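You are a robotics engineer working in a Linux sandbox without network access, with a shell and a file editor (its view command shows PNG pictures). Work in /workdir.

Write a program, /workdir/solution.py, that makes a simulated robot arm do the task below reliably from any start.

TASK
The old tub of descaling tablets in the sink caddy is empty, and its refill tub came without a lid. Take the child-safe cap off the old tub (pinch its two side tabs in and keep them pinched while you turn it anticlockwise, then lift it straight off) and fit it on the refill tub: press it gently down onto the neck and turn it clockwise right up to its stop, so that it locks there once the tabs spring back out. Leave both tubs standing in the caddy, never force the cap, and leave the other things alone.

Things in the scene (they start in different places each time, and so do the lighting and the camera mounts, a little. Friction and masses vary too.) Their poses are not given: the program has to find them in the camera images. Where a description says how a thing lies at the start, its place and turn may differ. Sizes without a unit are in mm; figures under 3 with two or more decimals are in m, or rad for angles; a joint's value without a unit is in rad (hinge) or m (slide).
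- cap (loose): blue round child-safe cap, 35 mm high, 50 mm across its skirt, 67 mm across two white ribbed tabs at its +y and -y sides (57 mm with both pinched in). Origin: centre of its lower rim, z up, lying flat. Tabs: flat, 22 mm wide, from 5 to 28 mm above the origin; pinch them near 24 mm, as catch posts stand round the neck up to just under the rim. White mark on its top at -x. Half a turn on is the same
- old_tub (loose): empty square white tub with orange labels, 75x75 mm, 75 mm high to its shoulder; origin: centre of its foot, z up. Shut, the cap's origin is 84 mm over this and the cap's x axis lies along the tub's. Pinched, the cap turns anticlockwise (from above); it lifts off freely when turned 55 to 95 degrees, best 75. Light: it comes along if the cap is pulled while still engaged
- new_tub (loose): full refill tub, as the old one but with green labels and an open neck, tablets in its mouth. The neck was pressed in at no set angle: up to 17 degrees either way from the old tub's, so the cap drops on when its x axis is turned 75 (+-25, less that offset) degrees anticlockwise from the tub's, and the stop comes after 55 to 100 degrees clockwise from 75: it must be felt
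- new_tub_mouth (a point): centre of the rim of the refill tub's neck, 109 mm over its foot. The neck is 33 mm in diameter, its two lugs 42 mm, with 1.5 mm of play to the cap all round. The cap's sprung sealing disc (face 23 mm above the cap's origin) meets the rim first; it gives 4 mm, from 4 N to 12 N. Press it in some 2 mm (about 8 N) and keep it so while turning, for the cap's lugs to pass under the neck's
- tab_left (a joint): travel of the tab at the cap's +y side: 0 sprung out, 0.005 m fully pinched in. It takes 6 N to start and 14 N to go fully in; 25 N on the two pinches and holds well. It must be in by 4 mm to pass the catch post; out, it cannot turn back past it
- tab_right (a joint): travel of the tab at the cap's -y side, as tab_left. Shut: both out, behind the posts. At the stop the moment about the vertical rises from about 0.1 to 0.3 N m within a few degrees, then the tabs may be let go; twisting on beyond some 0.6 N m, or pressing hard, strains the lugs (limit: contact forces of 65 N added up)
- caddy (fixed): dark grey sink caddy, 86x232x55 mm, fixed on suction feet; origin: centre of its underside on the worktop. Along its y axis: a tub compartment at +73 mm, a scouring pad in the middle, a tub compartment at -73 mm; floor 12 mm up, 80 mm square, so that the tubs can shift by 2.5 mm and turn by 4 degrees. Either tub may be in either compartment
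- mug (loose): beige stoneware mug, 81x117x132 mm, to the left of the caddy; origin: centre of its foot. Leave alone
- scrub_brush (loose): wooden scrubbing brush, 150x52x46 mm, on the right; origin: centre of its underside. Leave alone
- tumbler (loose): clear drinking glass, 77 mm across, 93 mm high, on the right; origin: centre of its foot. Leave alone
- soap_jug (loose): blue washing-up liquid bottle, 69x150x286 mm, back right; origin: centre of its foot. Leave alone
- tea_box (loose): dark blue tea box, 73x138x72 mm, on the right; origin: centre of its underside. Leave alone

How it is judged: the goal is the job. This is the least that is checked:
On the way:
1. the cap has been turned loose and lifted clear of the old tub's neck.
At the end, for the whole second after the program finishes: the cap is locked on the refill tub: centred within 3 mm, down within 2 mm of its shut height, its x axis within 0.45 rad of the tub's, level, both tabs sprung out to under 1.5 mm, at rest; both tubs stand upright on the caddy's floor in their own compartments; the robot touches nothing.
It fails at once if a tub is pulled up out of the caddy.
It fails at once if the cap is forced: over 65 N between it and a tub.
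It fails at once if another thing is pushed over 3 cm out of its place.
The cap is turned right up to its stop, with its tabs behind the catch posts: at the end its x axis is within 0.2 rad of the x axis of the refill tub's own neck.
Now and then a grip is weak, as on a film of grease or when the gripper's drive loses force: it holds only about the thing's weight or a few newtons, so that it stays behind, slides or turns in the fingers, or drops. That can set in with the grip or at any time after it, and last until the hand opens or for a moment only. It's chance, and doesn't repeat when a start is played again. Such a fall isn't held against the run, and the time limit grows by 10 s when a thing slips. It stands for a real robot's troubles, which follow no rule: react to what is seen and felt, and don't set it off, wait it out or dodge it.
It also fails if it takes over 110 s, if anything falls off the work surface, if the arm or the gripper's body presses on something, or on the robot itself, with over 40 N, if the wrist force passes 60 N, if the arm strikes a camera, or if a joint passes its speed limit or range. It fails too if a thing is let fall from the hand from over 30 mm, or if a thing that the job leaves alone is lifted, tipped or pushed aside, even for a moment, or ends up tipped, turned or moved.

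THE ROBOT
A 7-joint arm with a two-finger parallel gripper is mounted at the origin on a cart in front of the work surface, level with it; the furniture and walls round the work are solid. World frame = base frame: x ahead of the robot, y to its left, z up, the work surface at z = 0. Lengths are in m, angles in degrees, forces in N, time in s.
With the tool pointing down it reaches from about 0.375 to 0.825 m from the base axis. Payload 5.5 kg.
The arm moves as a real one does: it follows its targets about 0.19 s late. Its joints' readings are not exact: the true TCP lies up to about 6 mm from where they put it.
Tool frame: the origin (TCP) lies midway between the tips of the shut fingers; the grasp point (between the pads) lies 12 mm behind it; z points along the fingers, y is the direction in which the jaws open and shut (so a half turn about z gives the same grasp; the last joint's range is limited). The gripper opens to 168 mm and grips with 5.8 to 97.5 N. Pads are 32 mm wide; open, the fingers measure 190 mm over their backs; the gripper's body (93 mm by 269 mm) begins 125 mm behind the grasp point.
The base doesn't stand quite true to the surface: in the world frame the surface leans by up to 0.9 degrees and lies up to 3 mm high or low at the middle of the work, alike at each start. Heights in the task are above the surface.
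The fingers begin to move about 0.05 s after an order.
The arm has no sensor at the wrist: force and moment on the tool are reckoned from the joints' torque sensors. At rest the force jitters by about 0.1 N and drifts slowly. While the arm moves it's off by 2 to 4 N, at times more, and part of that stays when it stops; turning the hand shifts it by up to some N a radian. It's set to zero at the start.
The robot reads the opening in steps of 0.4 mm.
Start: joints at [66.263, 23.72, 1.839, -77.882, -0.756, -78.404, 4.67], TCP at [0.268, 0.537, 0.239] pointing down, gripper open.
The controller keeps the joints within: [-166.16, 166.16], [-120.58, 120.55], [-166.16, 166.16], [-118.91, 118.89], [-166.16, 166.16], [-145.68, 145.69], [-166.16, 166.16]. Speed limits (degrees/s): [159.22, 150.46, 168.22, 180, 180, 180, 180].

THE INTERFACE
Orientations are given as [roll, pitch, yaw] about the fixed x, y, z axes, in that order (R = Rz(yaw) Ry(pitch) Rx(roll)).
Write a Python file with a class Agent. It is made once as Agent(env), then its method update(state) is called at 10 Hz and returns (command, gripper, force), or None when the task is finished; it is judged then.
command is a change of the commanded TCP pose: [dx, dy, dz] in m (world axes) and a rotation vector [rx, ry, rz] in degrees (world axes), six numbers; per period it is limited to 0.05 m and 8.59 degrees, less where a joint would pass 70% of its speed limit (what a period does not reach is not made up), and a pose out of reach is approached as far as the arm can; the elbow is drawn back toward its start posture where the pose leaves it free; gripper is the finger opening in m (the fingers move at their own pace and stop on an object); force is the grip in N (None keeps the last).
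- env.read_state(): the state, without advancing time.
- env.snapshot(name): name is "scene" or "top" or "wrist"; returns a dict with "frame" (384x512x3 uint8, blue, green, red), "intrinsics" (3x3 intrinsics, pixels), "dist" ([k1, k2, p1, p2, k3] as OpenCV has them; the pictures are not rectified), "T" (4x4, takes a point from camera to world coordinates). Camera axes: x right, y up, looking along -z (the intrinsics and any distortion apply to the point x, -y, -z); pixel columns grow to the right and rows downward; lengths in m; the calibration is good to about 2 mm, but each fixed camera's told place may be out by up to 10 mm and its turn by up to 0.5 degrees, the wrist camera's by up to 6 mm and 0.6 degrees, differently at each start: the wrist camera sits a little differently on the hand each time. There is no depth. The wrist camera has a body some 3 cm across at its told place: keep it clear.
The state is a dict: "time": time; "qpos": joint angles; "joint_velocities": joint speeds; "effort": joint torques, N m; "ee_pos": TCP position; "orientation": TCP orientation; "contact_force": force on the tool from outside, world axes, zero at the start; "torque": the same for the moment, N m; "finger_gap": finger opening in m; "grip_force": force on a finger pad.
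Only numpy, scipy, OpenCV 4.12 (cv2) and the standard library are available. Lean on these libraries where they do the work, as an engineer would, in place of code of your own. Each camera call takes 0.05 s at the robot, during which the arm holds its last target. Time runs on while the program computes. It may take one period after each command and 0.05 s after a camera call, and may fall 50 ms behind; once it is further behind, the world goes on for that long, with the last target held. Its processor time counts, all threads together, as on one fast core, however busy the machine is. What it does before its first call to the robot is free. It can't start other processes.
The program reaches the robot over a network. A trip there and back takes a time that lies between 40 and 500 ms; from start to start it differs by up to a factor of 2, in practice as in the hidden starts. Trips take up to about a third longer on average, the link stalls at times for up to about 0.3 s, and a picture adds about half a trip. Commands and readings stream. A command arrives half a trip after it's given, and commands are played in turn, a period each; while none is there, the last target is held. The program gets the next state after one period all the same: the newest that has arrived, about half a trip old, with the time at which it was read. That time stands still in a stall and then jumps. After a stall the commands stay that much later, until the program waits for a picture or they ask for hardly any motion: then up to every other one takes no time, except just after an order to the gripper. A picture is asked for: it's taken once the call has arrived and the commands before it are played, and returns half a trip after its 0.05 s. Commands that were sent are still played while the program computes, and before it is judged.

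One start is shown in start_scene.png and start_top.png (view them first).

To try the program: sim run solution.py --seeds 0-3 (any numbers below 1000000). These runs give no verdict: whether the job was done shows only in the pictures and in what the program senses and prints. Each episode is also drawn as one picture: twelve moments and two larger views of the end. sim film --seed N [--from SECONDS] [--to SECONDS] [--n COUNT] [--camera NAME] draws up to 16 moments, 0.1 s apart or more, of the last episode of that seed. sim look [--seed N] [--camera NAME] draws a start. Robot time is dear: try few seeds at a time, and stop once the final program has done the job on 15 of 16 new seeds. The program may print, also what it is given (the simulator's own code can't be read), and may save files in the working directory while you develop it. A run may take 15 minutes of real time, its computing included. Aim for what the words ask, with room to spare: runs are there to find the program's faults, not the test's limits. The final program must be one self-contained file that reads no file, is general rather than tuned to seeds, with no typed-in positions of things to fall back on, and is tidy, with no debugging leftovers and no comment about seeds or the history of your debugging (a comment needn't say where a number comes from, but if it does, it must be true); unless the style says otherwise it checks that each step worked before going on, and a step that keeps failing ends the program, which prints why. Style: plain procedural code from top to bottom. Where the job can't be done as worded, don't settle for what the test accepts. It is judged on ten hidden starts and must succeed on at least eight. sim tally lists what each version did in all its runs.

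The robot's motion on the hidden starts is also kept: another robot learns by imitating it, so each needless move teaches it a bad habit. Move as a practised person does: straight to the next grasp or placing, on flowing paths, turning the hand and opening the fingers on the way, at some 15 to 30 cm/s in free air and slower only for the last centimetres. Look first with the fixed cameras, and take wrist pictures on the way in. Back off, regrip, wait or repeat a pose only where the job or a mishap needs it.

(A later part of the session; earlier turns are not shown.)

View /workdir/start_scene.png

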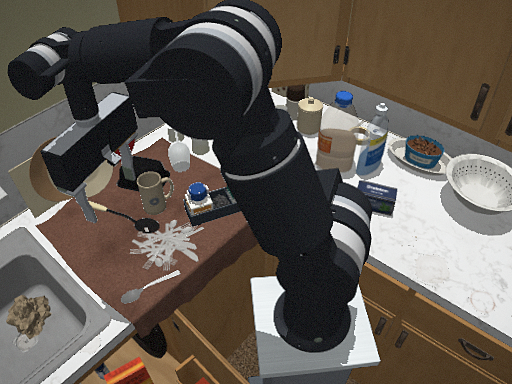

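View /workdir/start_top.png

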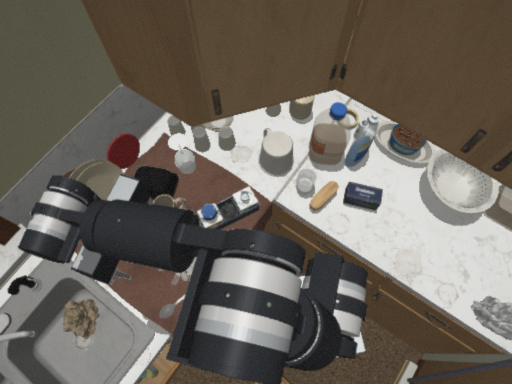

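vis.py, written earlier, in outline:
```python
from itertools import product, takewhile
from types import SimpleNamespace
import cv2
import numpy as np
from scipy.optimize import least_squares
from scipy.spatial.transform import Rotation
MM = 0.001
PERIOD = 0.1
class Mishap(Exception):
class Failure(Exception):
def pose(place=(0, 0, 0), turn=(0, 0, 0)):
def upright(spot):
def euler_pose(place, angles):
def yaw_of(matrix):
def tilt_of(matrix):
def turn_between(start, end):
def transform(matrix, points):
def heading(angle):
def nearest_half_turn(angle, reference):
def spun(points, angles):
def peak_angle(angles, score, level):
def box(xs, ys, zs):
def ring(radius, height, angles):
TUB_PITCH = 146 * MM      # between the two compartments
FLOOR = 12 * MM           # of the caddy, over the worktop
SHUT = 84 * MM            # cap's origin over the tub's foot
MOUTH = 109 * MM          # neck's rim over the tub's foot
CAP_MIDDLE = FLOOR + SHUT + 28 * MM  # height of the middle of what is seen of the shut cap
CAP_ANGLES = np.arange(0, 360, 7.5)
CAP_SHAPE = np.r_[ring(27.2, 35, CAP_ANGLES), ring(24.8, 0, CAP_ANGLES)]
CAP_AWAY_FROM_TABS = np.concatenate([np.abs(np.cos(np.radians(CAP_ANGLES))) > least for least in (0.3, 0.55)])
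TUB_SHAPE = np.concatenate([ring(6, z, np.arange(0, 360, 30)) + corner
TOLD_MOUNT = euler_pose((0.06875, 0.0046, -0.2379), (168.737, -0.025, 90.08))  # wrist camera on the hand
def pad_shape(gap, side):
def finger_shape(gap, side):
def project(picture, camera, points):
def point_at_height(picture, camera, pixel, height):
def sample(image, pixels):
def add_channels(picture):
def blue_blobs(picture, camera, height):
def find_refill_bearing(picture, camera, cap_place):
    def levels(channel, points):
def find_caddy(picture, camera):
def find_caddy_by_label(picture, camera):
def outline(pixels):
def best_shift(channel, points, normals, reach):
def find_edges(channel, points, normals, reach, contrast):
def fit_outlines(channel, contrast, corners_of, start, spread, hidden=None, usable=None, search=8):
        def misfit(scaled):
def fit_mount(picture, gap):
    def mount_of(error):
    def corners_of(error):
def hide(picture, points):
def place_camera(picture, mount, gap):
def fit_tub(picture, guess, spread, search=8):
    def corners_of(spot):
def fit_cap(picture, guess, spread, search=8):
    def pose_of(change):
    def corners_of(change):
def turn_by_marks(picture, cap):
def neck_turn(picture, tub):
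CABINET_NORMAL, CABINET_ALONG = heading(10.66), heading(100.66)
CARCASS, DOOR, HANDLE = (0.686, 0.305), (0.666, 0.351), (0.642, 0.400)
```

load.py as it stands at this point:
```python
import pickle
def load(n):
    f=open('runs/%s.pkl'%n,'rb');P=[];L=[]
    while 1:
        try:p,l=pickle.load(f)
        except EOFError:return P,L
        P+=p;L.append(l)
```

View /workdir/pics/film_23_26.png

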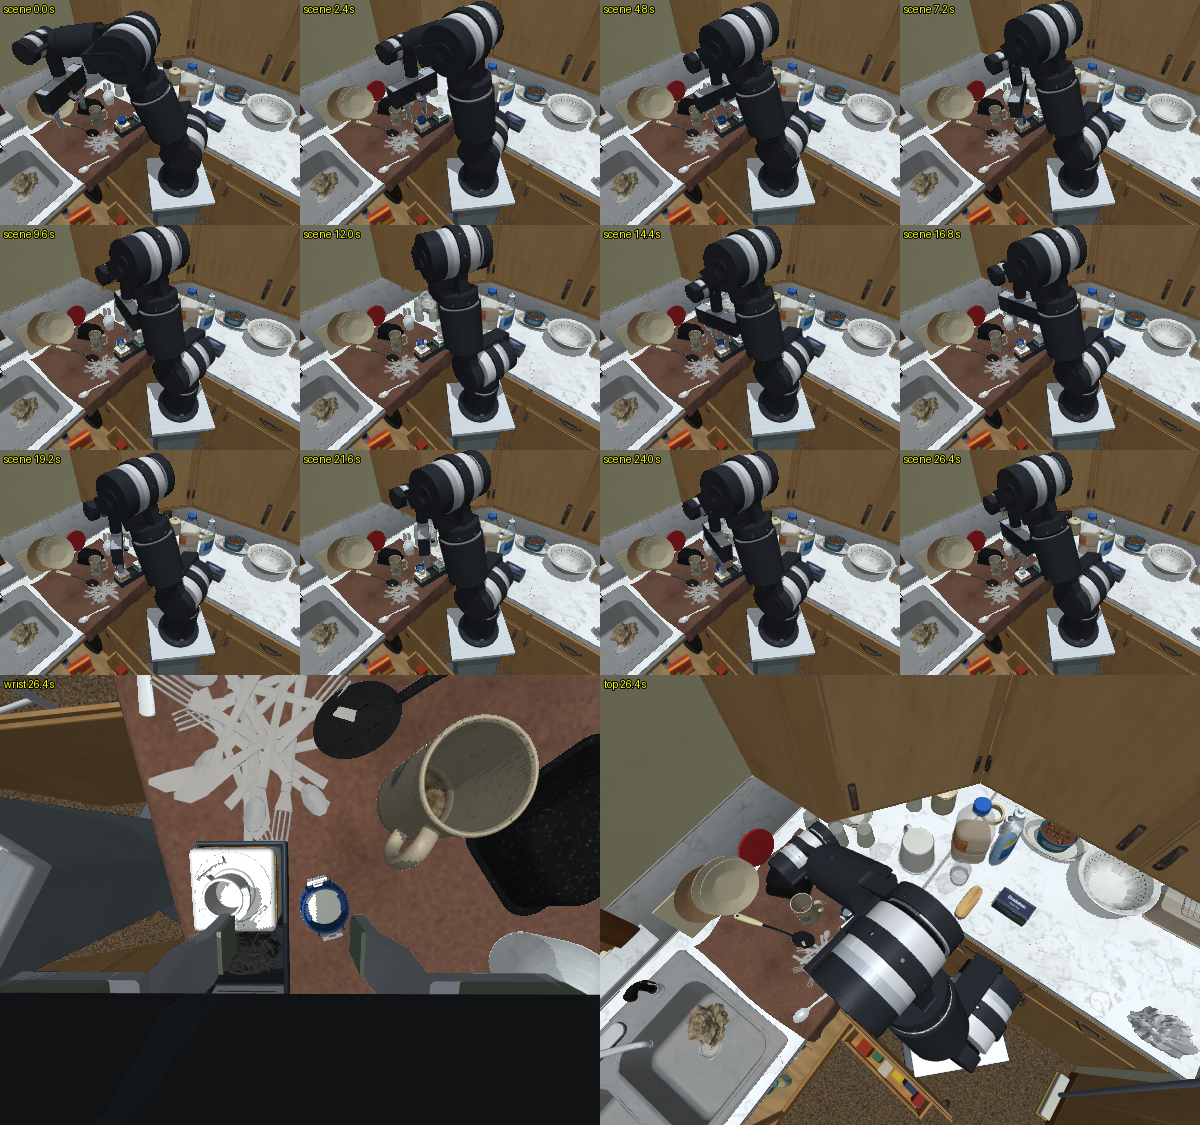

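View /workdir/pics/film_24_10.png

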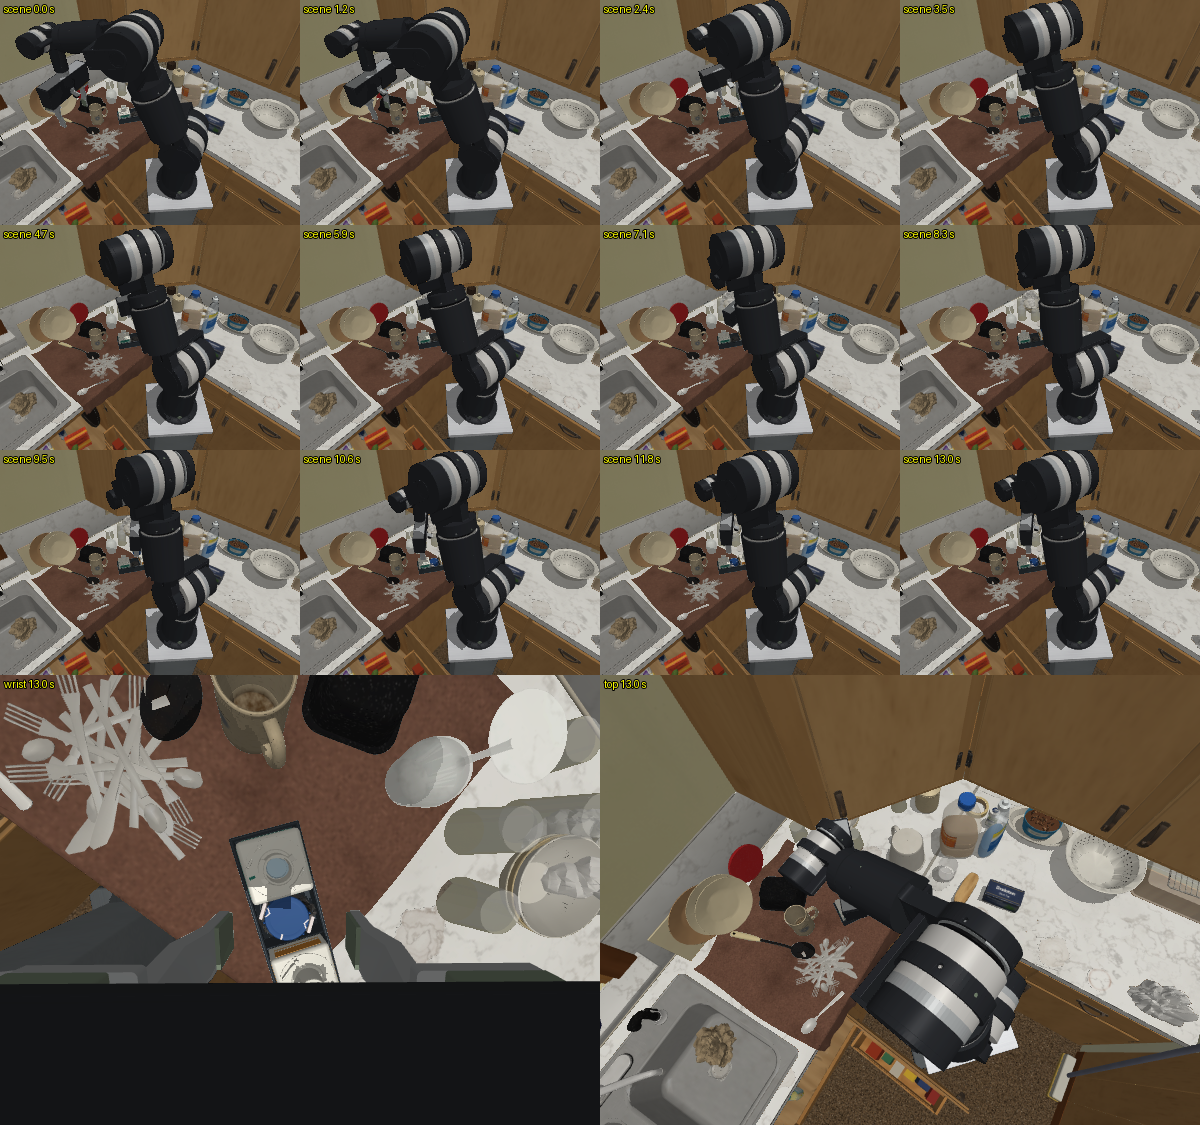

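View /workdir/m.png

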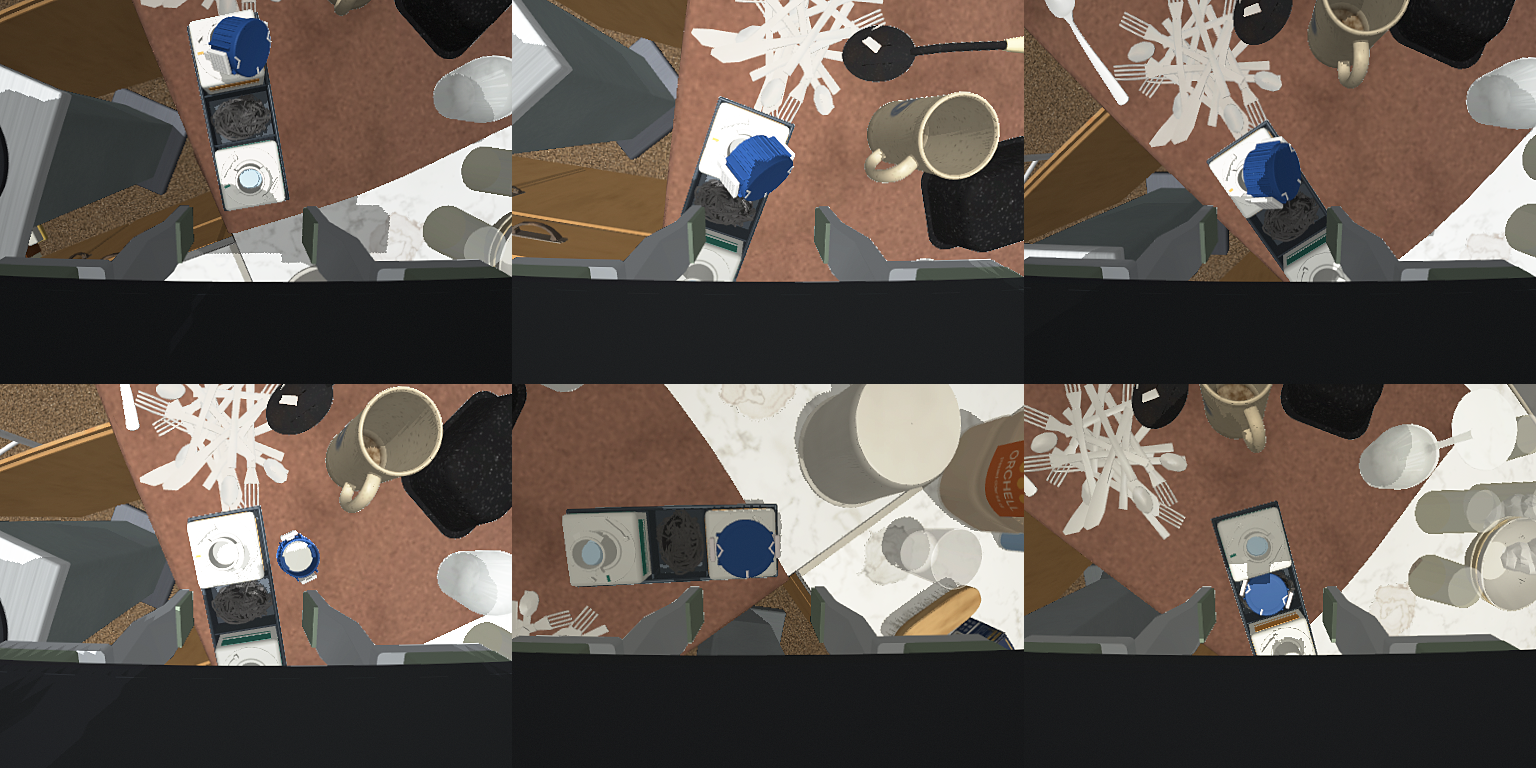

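```bash
cd /workdir && python3 -c "import scipy;print(scipy.__version__)"; cat > sc.py <<'E'
from vis import *
from load import load
from scipy.optimize import differential_evolution
import time,sys
np.set_printoptions(precision=1,suppress=True,linewidth=200)

def cap_surface():
    """Patches of the cap's outside: middles, normals scaled by area, and whether each is blue rather than white."""
    grid = np.arange(-26, 27, 4)
    top = box(grid, grid, (35,))
    top = top[np.hypot(*top.T[:2]) < 27 * MM]
    skirt = np.concatenate([ring(25.5, z, CAP_ANGLES) for z in np.arange(2.5, 35, 5)])
    skirt = skirt[(np.abs(skirt[:, 0]) > 11 * MM) | (skirt[:, 2] > 28 * MM)]
    tabs = box((-8, 0, 8), (-33, 33), (9, 16.5, 24))
    rims = np.r_[box((-9, -3, 3, 9), (-32, 32), (28,)), CAP_MARKS]
    normals = np.r_[np.tile((0, 0, 16), (len(top), 1)), skirt * (1, 1, 0) * 16.7 / (25.5 * MM),
                    np.sign(tabs) * (0, 30, 0), np.tile((0, 0, 12), (len(rims), 1))]
    return np.r_[top, skirt, tabs, rims], normals * MM ** 2, len(top) + len(skirt)

stroke = np.linspace(0, 1, 5)[:, None]
CAP_MARKS = np.concatenate([(0, 21.5 * y, 35) + stroke * (4.5 * x, 4 * y, 0) for x in (-1, 1) for y in (-1, 1)]) * MM

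def search_cap(picture, place, seed=0):
    points, normals, blues = cap_surface()
    eye = picture["camera"][:3, 3]
    seen = 1 - picture["hidden"]
    is_blue = cv2.GaussianBlur(picture["is_blue"].astype(np.float32), (0, 0), 0.7)
    blue, white = (2 * is_blue - 1) * seen, (np.clip(picture["white"] / 110, 0, 1) * (1 - is_blue) - 0.5) * seen
    def poses_of(v):
        turns = (Rotation.from_rotvec(np.c_[v[3], v[4], 0 * v[3]], degrees=True) * Rotation.from_euler("z", v[5][:, None], degrees=True)).as_matrix()
        middles = place + (place - eye) / (place - eye)[2] * v[2][:, None] + np.c_[v[0], v[1], 0 * v[0]]
        return turns, middles - 20 * MM * turns[:, :, 2]
    def misfit(v):
        turns, origins = poses_of(v)
        world = points @ turns.transpose(0, 2, 1) + origins[:, None]
        rays = eye - world
        area = np.maximum(((normals @ turns.transpose(0, 2, 1)) * rays).sum(-1), 0) / np.linalg.norm(rays, axis=-1) ** 3
        pixels = project(picture, picture["camera"], world)
        return -(area * np.c_[sample(blue, pixels[:, :blues]), sample(white, pixels[:, blues:])]).sum(1)
    r = differential_evolution(misfit, [(-.015, .015)] * 2 + [(-.11, .03), (-55, 55), (-55, 55), (-100, 100)], popsize=12, maxiter=70, vectorized=True, updating="deferred", polish=False, seed=seed, tol=1e-3,strategy='randtobest1bin')
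    turns, origins = poses_of(r.x[:, None])
    cap = pose(origins[0]); cap[:3, :3] = turns[0]
    return cap, -r.fun * picture["intrinsics"][0, 0] ** 2
def prep(n):
    P,L=load(n);P=[add_channels(p) for p in P if p['name']=='wrist']
    m=fit_mount(P[0],P[0]['gap'])
    for p in P: place_camera(p,m,p['gap'])
    return P
def draw(p,cap,im,o,col):
    for pts in (ring(27.2,35,CAP_ANGLES),ring(24.8,0,CAP_ANGLES),box((-11,11),(33.5,),(5,28))[[0,1,3,2]],box((-11,11),(-33.5,),(5,28))[[0,1,3,2]]):
        cv2.polylines(im,[((project(p,p['camera'],transform(cap,pts))-o+.5)*4).astype(np.int32)],True,col)
if __name__=='__main__':
  ims=[]
  for p in prep('10')+prep('11'):
    for place in blue_blobs(p,p['camera'],CAP_MIDDLE-.02):
        place=point_at_height(p,p['camera'],project(p,p['camera'],place),CAP_MIDDLE)
        o=np.maximum(project(p,p['camera'],place).astype(int)-50,0)
        im=cv2.resize(p['frame'][o[1]:o[1]+100,o[0]:o[0]+100],None,fx=4,fy=4,interpolation=cv2.INTER_CUBIC)
        for seed in range(3):
            t=time.process_time();cap,sc=search_cap(p,place,seed);t=time.process_time()-t
            c2,ag=fit_cap(p,cap,(.003,.003,.004,4),search=1)
            print(p['tag'],cap[:3,3]*1e3,round(tilt_of(cap)),round(yaw_of(cap)),round(sc),p['is_blue'][o[1]:o[1]+100,o[0]:o[0]+100].sum(),round(t,2),'|',c2[:3,3]*1e3,round(tilt_of(c2)),round(yaw_of(c2)),ag)
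        draw(p,cap,im,o,(0,255,255));draw(p,c2,im,o,(0,0,255));ims.append(im)
  ims+=[ims[0]*0]*(-len(ims)%4)
  cv2.imwrite('m.png',np.vstack([np.hstack(ims[k:k+4]) for k in range(0,len(ims),4)]))
E
python3 sc.py
```

View /workdir/m.png

```text
1.16.1
wrist 3.2 [356.5 289.7  93.9] 15 34 2599 2664 0.62 | [356.9 288.7  95.5] 15 34 61
wrist 3.2 [357.  289.9  94.6] 14 35 2601 2664 0.71 | [357.3 288.7  95.3] 14 34 62
wrist 3.2 [356.9 289.   93.5] 14 35 2602 2664 0.63 | [357.4 288.5  95.4] 14 34 61
wrist 11.4 [365.8 295.3  98.3] 51 -35 1896 2554 0.5 | [366.  294.7 101.5] 54 -49 57
wrist 11.4 [365.9 295.2  98.2] 51 -35 1897 2554 0.63 | [366.  294.7 101.4] 54 -49 57
wrist 11.4 [365.9 295.   99. ] 52 -36 1897 2554 0.63 | [366.  294.6 101.6] 54 -49 57
wrist 16.6 [391.5 289.4  87.2] 30 -25 2661 2952 0.49 | [391.5 286.5  82.6] 37 31 35
wrist 16.6 [392.  289.3  86.3] 31 -24 2659 2952 0.7 | [391.5 286.7  82.5] 36 -50 35
wrist 16.6 [391.5 289.4  86.1] 30 -24 2660 2952 0.65 | [391.7 286.7  82.7] 36 31 36
wrist 21.0 [387.7 288.7  95.7] 29 -19 2589 2774 0.61 | [387.8 288.4  98.4] 29 -53 51
wrist 21.0 [387.7 288.7  96.1] 29 -19 2589 2774 0.44 | [387.8 288.4  98.5] 29 -52 50
wrist 21.0 [387.6 288.9  96.3] 28 -19 2589 2774 0.54 | [387.8 288.4  98.4] 29 -52 51
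wrist 25.2 [434.8 325.8  38.9] 75 45 285 683 0.7 | [435.  327.   34.8] 72 64 17
wrist 25.2 [434.7 325.9  40.8] 75 45 285 683 0.76 | [435.  327.7  37.1] 73 62 18
wrist 25.2 [432.2 307.3  49.5] 78 -48 233 683 0.65 | [434.  305.4  27.7] 75 -127 20
wrist 3.6 [502.3 148.2  92.4] 6 14 2535 2580 0.66 | [502.4 149.1  96.6] 5 14 61
wrist 3.6 [502.3 148.1  92.8] 6 14 2533 2580 0.8 | [502.4 149.1  96.6] 5 14 62
wrist 3.6 [502.3 148.1  92.2] 6 14 2535 2580 0.87 | [502.4 149.1  96.6] 5 14 61
wrist 11.5 [483.5 212.2  39.5] 24 67 1333 1397 0.68 | [483.8 213.4  42.6] 23 67 41
wrist 11.5 [488.8 220.2  38.7] 16 71 1329 1397 0.86 | [488.2 221.6  37.7] 13 71 43
wrist 11.5 [488.9 220.6  38.9] 16 71 1329 1397 0.91 | [488.2 221.6  38.7] 14 71 42
```

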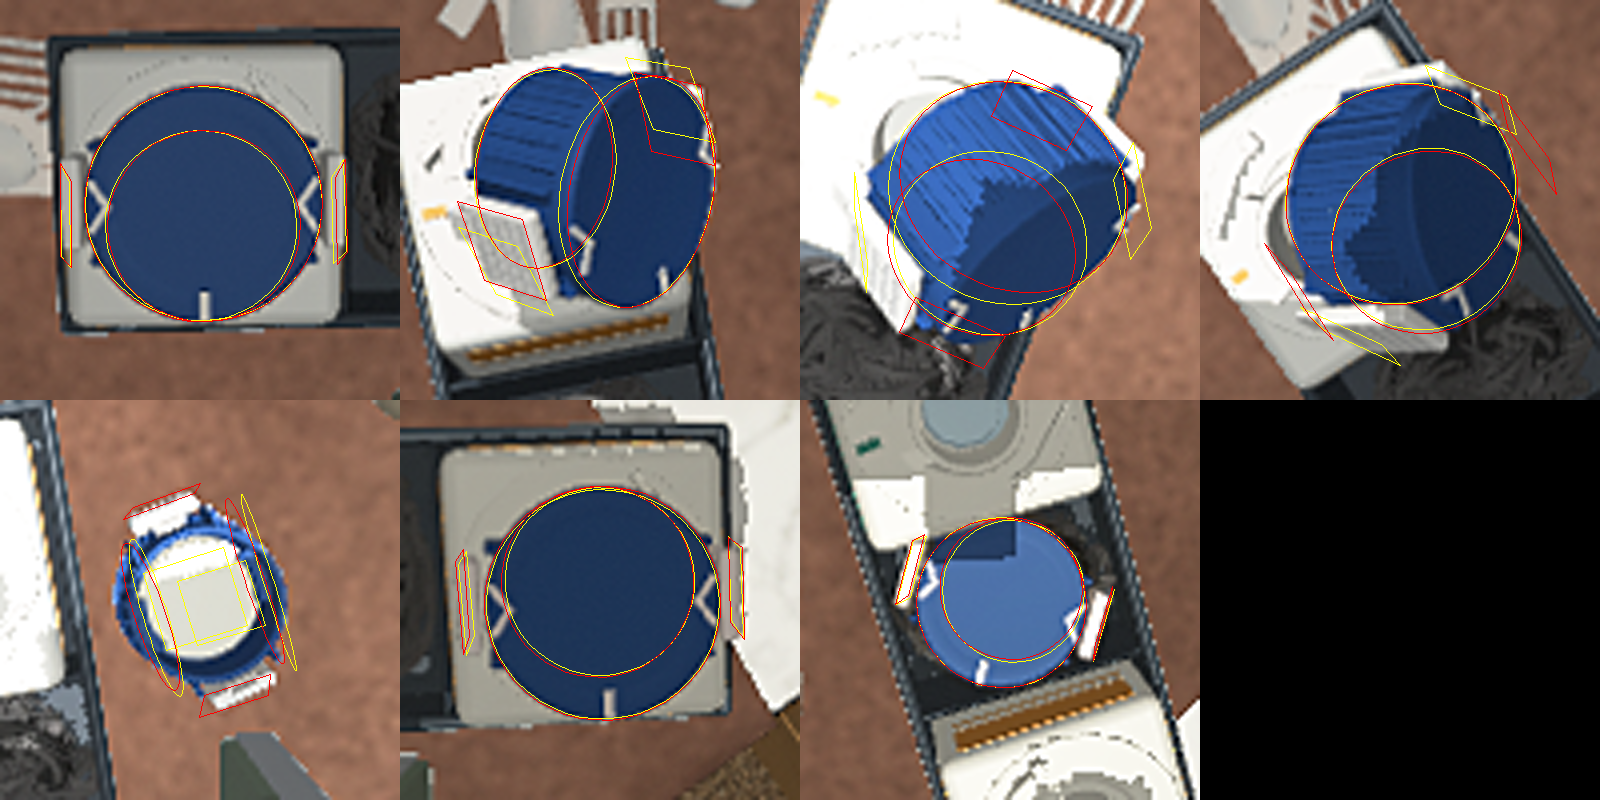

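```bash
cd /workdir && cat > sc2.py <<'E'
from sc import *
def likeness(picture, cap):
    mask = np.zeros_like(picture["is_blue"])
    cv2.fillConvexPoly(mask, cv2.convexHull(np.round(project(picture, picture["camera"], transform(cap, CAP_SHAPE))).astype(np.int32)), 1)
    near = cv2.dilate(mask, np.ones((15, 15), np.uint8)) * (picture["hidden"] == 0)
    iou = (mask & picture["is_blue"] & near).sum() / max(1, ((mask | picture["is_blue"]) & near).sum())
    pixels = project(picture, picture["camera"], transform(cap, CAP_MARKS.reshape(2,2,5,3).transpose(1,0,2,3).reshape(2,10,3)))
    bl = picture["cap"] / (np.abs(picture["cap"]) + 2 * picture["white"] + 10)
    top = np.median(sample(bl, project(picture, picture["camera"], transform(cap, ring(12,35,CAP_ANGLES)))[None]))
    return iou, sample(bl, pixels).mean(1)/top
for n in sys.argv[1:]:
  for p in prep(n):
    if p['gap']<.08: continue
    fits=[]
    t=time.process_time()
    for z in (.096,.045,.070):
      for place in blue_blobs(p,p['camera'],z+.028):
        cap=fit_cap(p,upright((*place[:2],z,45)),(.01,.01,.01,.01))[0]
        cap,ag=fit_cap(p,cap,(.005,.005,.005,1),search=2)
        fits.append((ag,z,cap))
    for ag,z,cap in fits if n in('10','11') else fits[:1]:
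        i,m=likeness(p,cap)
        print(n,p['tag'],z,ag,cap[:3,3]*1e3,round(tilt_of(cap)),round(yaw_of(cap)),'iou %.2f marks %.2f %.2f'%(i,*m),round(time.process_time()-t,2))
E
python3 sc2.py 10 11 1 2 3 4 5 6 7 8 9
```

```text
10 wrist 3.2 0.096 60 [363.8 293.3  92.5] 0 34 iou 0.93 marks -0.01 -0.01 0.18
10 wrist 3.2 0.045 24 [364.8 293.6  58.8] 0 34 iou 0.80 marks 0.81 0.81 0.19
10 wrist 3.2 0.07 60 [363.8 293.3  92.5] 0 34 iou 0.93 marks -0.01 -0.01 0.19
10 wrist 11.4 0.096 42 [386.3 289.3 114.5] 7 -38 iou 0.81 marks -0.02 0.92 0.16
10 wrist 11.4 0.045 24 [384.3 298.8  70.5] 4 131 iou 0.78 marks -0.10 0.85 0.16
10 wrist 11.4 0.07 22 [385.1 298.9  69.3] 5 129 iou 0.80 marks 0.10 0.88 0.17
10 wrist 16.6 0.096 23 [382.1 301.5  79.9] 1 123 iou 0.87 marks 0.73 1.02 0.15
10 wrist 16.6 0.045 37 [382.3 300.7  73.3] 0 -40 iou 0.87 marks 1.01 0.88 0.15
10 wrist 16.6 0.07 47 [382.4 300.4  72.1] 0 -40 iou 0.87 marks 1.01 0.88 0.16
10 wrist 21.0 0.096 32 [383.1 300.3  98. ] 1 -5 iou 0.89 marks 0.22 1.04 0.15
10 wrist 21.0 0.045 34 [381.8 302.4  82.9] 1 -146 iou 0.87 marks 0.98 0.90 0.16
10 wrist 21.0 0.07 34 [382.1 302.   89.3] 1 34 iou 0.88 marks 0.85 0.98 0.16
10 wrist 25.2 0.096 28 [424.3 314.6  87.7] 0 68 iou 0.27 marks -1.01 -18.55 0.16
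10 wrist 25.2 0.045 41 [445.4 316.2  -1.8] 2 -19 iou 0.43 marks -17.65 -15.63 0.16
10 wrist 25.2 0.07 28 [424.3 314.5  88.3] 0 69 iou 0.26 marks -0.63 -10.88 0.16
11 wrist 3.6 0.096 63 [499.9 150.2  95.3] 0 13 iou 0.91 marks -0.07 -0.09 0.15
11 wrist 3.6 0.045 25 [501.2 148.   63.2] 1 15 iou 0.81 marks 0.83 0.73 0.15
11 wrist 3.6 0.07 63 [499.9 150.2  95.4] 0 13 iou 0.91 marks -0.07 -0.09 0.15
11 wrist 11.5 0.096 23 [478.5 238.5  75.7] 0 73 iou 0.72 marks 0.19 0.36 0.16
11 wrist 11.5 0.045 42 [481.6 224.2  39.4] 3 69 iou 0.89 marks 0.17 0.31 0.17
11 wrist 11.5 0.07 42 [481.5 226.8  43.4] 1 69 iou 0.87 marks 0.15 0.18 0.17
1 wrist 3.9 0.096 63 [558.4 185.4  94.1] 1 35 iou 0.92 marks 0.11 0.01 0.15
1 wrist 23.5 0.096 64 [476.7 306.3  92.7] 1 32 iou 0.92 marks 0.09 0.02 0.15
2 wrist 3.1 0.096 63 [481.  296.4  92.4] 2 35 iou 0.92 marks -0.01 -0.04 0.16
2 wrist 24.4 0.096 66 [564.9 176.   94.3] 0 45 iou 0.92 marks -0.00 0.00 0.15
3 wrist 3.6 0.096 64 [499.8 150.2  95.5] 0 13 iou 0.91 marks -0.07 -0.09 0.17
3 wrist 7.6 0.096 71 [499.9 150.9  95.5] 0 25 iou 0.91 marks -0.06 -0.03 0.16
3 wrist 11.2 0.096 71 [499.7 151.8  96. ] 1 33 iou 0.91 marks -0.04 0.12 0.15
3 wrist 14.7 0.096 71 [499.2 151.6  95.8] 0 44 iou 0.92 marks -0.05 -0.03 0.16
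3 wrist 18.4 0.096 72 [499.3 152.   96.8] 1 56 iou 0.91 marks -0.03 -0.02 0.16
3 wrist 22.4 0.096 69 [499.1 150.9  97.8] 2 98 iou 0.92 marks 0.01 0.14 0.16
3 wrist 61.4 0.096 76 [470.4 292.9  95.2] 2 49 iou 0.91 marks -0.06 -0.02 0.15
4 wrist 4.1 0.096 62 [582.2 165.9  93.3] 1 33 iou 0.92 marks 0.11 0.04 0.14
4 wrist 8.5 0.096 74 [582.3 163.9  95.3] 0 52 iou 0.93 marks -0.00 -0.00 0.16
4 wrist 24.5 0.096 80 [500.1 286.   95.5] 0 121 iou 0.93 marks -0.01 -0.16 0.16
4 wrist 38.5 0.096 61 [499.6 287.8  94.5] 0 34 iou 0.91 marks -0.01 -0.06 0.14
5 wrist 4.1 0.096 65 [564.7 178.9  93.8] 0 21 iou 0.93 marks 0.07 0.04 0.15
5 wrist 9.6 0.096 75 [565.2 177.1  96.8] 1 95 iou 0.93 marks 0.13 0.01 0.18
5 wrist 15.6 0.096 45 [565.5 178.1  97.9] 0 95 iou 0.93 marks 0.09 0.08 0.15
5 wrist 29.1 0.096 79 [514.4 315.8  95.8] 0 108 iou 0.94 marks 0.04 0.01 0.16
5 wrist 42.6 0.096 61 [514.2 315.4  92.7] 1 25 iou 0.92 marks 0.06 0.03 0.15
6 wrist 3.9 0.096 60 [532.  231.8  94.7] 1 57 iou 0.88 marks -0.11 -0.12 0.17
6 wrist 9.4 0.096 60 [533.7 231.1  95.6] 1 72 iou 0.88 marks 0.02 -0.01 0.16
6 wrist 15.3 0.096 74 [532.1 233.7  97.9] 3 123 iou 0.91 marks -0.03 -0.08 0.19
6 wrist 18.9 0.096 75 [532.  234.3  97.9] 3 133 iou 0.91 marks -0.00 -0.02 0.2
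6 wrist 33.9 0.096 74 [409.7 312.2  95.7] 0 134 iou 0.93 marks -0.03 -0.10 0.24
6 wrist 48.4 0.096 62 [410.  313.1  93.8] 0 49 iou 0.92 marks -0.05 -0.03 0.21
7 wrist 3.4 0.096 62 [483.5 274.7  93.7] 0 43 iou 0.92 marks 0.07 0.00 0.17
7 wrist 9.1 0.096 71 [483.5 272.5  96.1] 1 117 iou 0.93 marks -0.03 0.01 0.18
7 wrist 23.8 0.096 79 [580.3 163.   95.1] 0 51 iou 0.93 marks -0.00 -0.07 0.17
7 wrist 32.6 0.096 66 [581.9 163.8  95.2] 1 25 iou 0.92 marks 0.09 0.04 0.16
8 wrist 3.7 0.096 63 [557.6 167.2  93.8] 0 12 iou 0.92 marks 0.08 0.03 0.16
8 wrist 23.3 0.096 58 [528.7 307.2  92.6] 2 1 iou 0.92 marks 0.02 0.05 0.17
9 wrist 2.9 0.096 62 [497.2 373.9  94.8] 0 43 iou 0.91 marks -0.08 -0.09 0.18
9 wrist 8.3 0.096 73 [495.8 374.5  96.9] 1 119 iou 0.92 marks -0.04 -0.01 0.2
9 wrist 23.8 0.096 74 [594.7 265.2  95.6] 0 86 iou 0.92 marks -0.05 -0.12 0.18
9 wrist 27.6 0.096 64 [594.7 266.3  96.7] 1 86 iou 0.90 marks 0.06 -0.05 0.17
9 wrist 35.6 0.096 65 [594.5 264.9  95. ] 1 43 iou 0.90 marks 0.03 0.02 0.15
9 wrist 41.6 0.096 68 [595.5 265.   95.4] 1 43 iou 0.91 marks 0.06 0.03 0.16
```

```bash
cd /workdir && cat > sc3.py <<'E'
from sc import *
for n in sys.argv[1:]:
  P,L=load(n)
  for p in prep(n):
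    if p['gap']>.08: continue
    t=float(p['tag'].split()[1]);G=[l for l in L if l[0]['time']<t-.3][-1][2]
    ex=p['hand']@np.linalg.inv(G)
    c0,a0=fit_cap(p,ex,(.002,.002,.002,1.5),search=5)
    print(n,p['tag'],'base',a0,(np.linalg.inv(ex)@c0)[:3,3]*1e3)
    for name,d in (('none',pose()),('z8',pose((0,0,.008))),('z14',pose((0,0,.014))),('p15',pose((0,0,.024))@pose(turn=(0,15,0))@pose((0,0,-.024))),('r10',pose((0,0,.024))@pose(turn=(10,0,0))@pose((0,0,-.024))),('x5',pose((0.005,0,.004)))):
        e=ex@d
        c1,a1=fit_cap(p,e,(.002,.002,.002,1.5),search=5)
        c2,a2=fit_cap(p,e,(.005,.005,.010,5),search=10);c2,a2=fit_cap(p,c2,(.005,.005,.010,3),search=2)
        print('   ',name,a1,(c1-c0)[:3,3]*1e3,round(yaw_of(c1)-yaw_of(c0)),'| wide',a2,(c2-c0)[:3,3]*1e3,round(tilt_of(c2)),round(yaw_of(c2)-yaw_of(c0)))
E
python3 sc3.py 1 3 4 7 8 9
```

```text
1 wrist 10.9 base 69 [-0.1  0.2 -0.1]
    none 69 [0. 0. 0.] 0 | wide 69 [0. 0. 0.] 1 0
    z8 69 [-0.   0.   0.1] 0 | wide 69 [0. 0. 0.] 1 0
    z14 38 [-6.9  3.3 21.7] -9 | wide 35 [-11.    3.7  25.6] 20 52
    p15 48 [-3.9 -3.6  4.3] -1 | wide 58 [-0.5 -0.4  1.5] 4 -1
    r10 69 [-0.2 -0.  -0. ] 0 | wide 69 [0. 0. 0.] 1 0
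    x5 70 [-0.   0.   0.1] 0 | wide 69 [0. 0. 0.] 1 0
3 wrist 28.1 base 42 [-0.  0. -0.]
    none 42 [0. 0. 0.] 0 | wide 42 [-0.  0.  0.] 0 0
    z8 42 [ 0.1 -0.   0.3] 0 | wide 42 [-0.  0.  0.] 0 0
    z14 17 [ 1.7 -0.6 13.5] -1 | wide 42 [0. 0. 0.] 0 0
    p15 32 [-0.7 -3.1 -0.8] 1 | wide 42 [-0.  -0.   0.1] 0 0
    r10 35 [-4.9  1.2 -1. ] -2 | wide 35 [-3.7  3.5  0.4] 11 -4
    x5 41 [0.2 0.  0.3] 0 | wide 42 [-0.  0.  0.] 0 0
3 wrist 35.3 base 42 [-0.  0.  0.]
    none 42 [0. 0. 0.] 0 | wide 42 [0. 0. 0.] 0 0
    z8 42 [ 0.1 -0.   0.3] 0 | wide 42 [0. 0. 0.] 0 0
    z14 18 [ 1.7 -0.5 13.1] -1 | wide 42 [0. 0. 0.] 0 0
    p15 32 [-0.7 -2.9 -0.8] 1 | wide 41 [-0.1 -0.1  0.1] 0 0
    r10 35 [-5.   1.1 -1.2] -2 | wide 35 [-3.8  3.6  0.4] 11 -4
    x5 41 [0.2 0.1 0.3] 0 | wide 42 [-0.  0.  0.] 0 0
3 wrist 42.7 base 42 [ 0.  0. -0.]
    none 42 [0. 0. 0.] 0 | wide 42 [-0.  0.  0.] 0 0
    z8 42 [ 0.1 -0.   0.3] 0 | wide 42 [-0.  0.  0.] 0 0
    z14 17 [ 1.7 -0.5 13.5] -1 | wide 42 [0. 0. 0.] 0 0
    p15 32 [-0.8 -3.  -0.8] 1 | wide 41 [-0.1 -0.1  0.1] 0 0
    r10 36 [-4.9  1.2 -1. ] -2 | wide 35 [-4.1  3.4  0.2] 11 -4
    x5 42 [0.2 0.1 0.3] 0 | wide 42 [-0.  0.  0.] 0 0
3 wrist 50.0 base 42 [-0. -0.  0.]
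    none 42 [0. 0. 0.] 0 | wide 42 [0. 0. 0.] 0 0
    z8 42 [ 0.  -0.   0.2] 0 | wide 42 [0. 0. 0.] 0 0
    z14 19 [ 1.9 -0.6 14.7] 0 | wide 42 [0. 0. 0.] 0 0
    p15 30 [-1.2 -3.4 -1.3] 1 | wide 42 [-0. -0.  0.] 0 0
    r10 36 [-5.2  1.  -1. ] -3 | wide 36 [-4.2  3.8  0.3] 12 -4
    x5 42 [0.3 0.1 0.3] 0 | wide 42 [0. 0. 0.] 0 0
3 wrist 53.5 base 42 [ 0.  0. -0.]
    none 42 [0. 0. 0.] 0 | wide 42 [-0.  0. -0.] 0 0
    z8 42 [ 0.  -0.   0.2] 0 | wide 42 [-0.  0. -0.] 0 0
    z14 17 [ 1.7 -0.5 13.5] -1 | wide 42 [-0.  0. -0.] 0 0
    p15 33 [-1.  -1.7 -0.8] 0 | wide 42 [-0.  -0.   0.1] 0 0
    r10 35 [-4.8  1.5 -0.8] -3 | wide 35 [-3.9  3.7  0.5] 11 -4
    x5 42 [0.2 0.  0.2] 0 | wide 42 [-0.  0. -0.] 0 0
4 wrist 13.9 base 40 [-0.3  1.2 -2.1]
    none 40 [0. 0. 0.] 0 | wide 39 [-0.  -0.1 -0.2] 0 0
    z8 40 [ 0. -0.  0.] 0 | wide 39 [-0.  -0.1 -0.2] 0 0
    z14 22 [-0.3  1.1  8.1] -1 | wide 39 [-0.1 -0.3 -0.1] 1 0
    p15 42 [ 2.2 -6.6  3.3] 0 | wide 40 [ 1.9 -6.3  3. ] 12 0
    r10 38 [-4.7 -1.7  1.5] 0 | wide 37 [-2.7 -1.2  0.4] 5 0
    x5 40 [-0.1  0.3  0. ] 0 | wide 39 [-0.4  1.5 -0.1] 3 0
4 wrist 16.9 base 38 [-0.   0.2 -0.1]
    none 38 [0. 0. 0.] 0 | wide 39 [ 0.1  0.  -0. ] 0 0
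    z8 40 [ 0.  -0.   0.1] 0 | wide 39 [ 0.1 -0.1 -0. ] 0 0
    z14 24 [ 0.9 -1.5 10.9] 1 | wide 39 [7.  3.9 3.5] 15 1
    p15 42 [ 3.7 -5.8  3.4] 0 | wide 42 [ 3.7 -5.7  3.5] 12 0
    r10 38 [-4.4 -2.5  1.5] 0 | wide 38 [-3.7 -2.1  1.2] 8 0
    x5 40 [-0.2  0.3  0.1] 0 | wide 38 [-0.8  0.9  0. ] 2 0
7 wrist 15.0 base 40 [-0.   0.   0.1]
    none 40 [0. 0. 0.] 0 | wide 38 [0.  0.  0.2] 0 0
    z8 39 [-0.  -0.   0.2] 0 | wide 38 [0.  0.  0.1] 0 0
    z14 40 [ 0.  -0.   0.2] 0 | wide 38 [ 0.  -0.   0.1] 0 0
    p15 39 [ 3.1 -6.4  3.5] 0 | wide 39 [ 2.6 -5.8  3.1] 11 0
    r10 40 [-4.6 -1.7  1.5] 0 | wide 39 [-3.2 -0.6  0.6] 6 0
    x5 38 [-0.1  0.3  0.2] 0 | wide 40 [-0.8  1.4  0.1] 3 0
8 wrist 10.5 base 71 [-0.1  0.1  0.1]
    none 71 [0. 0. 0.] 0 | wide 71 [-0.1  0.1  0. ] 1 0
    z8 71 [-0.   0.   0.1] 0 | wide 71 [-0.1  0.1  0. ] 1 0
    z14 71 [-0.   0.   0.1] 0 | wide 71 [-0.1  0.1  0. ] 1 0
    p15 66 [ 5.1 -9.1  2. ] -4 | wide 69 [ 5.9 -9.6  2.1] 20 -3
    r10 71 [-0.3  0.  -0. ] 0 | wide 71 [-0.1  0.1  0. ] 1 0
    x5 71 [-0.   0.   0.1] 0 | wide 71 [-0.1  0.1  0. ] 1 0
9 wrist 14.4 base 39 [0.1 0.  0. ]
    none 39 [0. 0. 0.] 0 | wide 39 [ 0.4  0.8 -0.3] 2 0
    z8 39 [-0.2 -0.   0.2] 0 | wide 38 [-0.7  0.4  0.4] 2 0
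    z14 39 [-0.1 -0.1  0.2] 0 | wide 40 [-1.2  5.3  1.7] 10 2
    p15 34 [ 4.9 -4.8  0.1] -1 | wide 40 [ 8.5 -2.5  2.4] 17 -3
    r10 38 [-2.3 -3.5  1.4] -1 | wide 38 [-2.3 -3.4  1.6] 8 0
    x5 39 [-0.3  0.1  0.3] 0 | wide 39 [ 0.3  0.9 -0.3] 2 0
```

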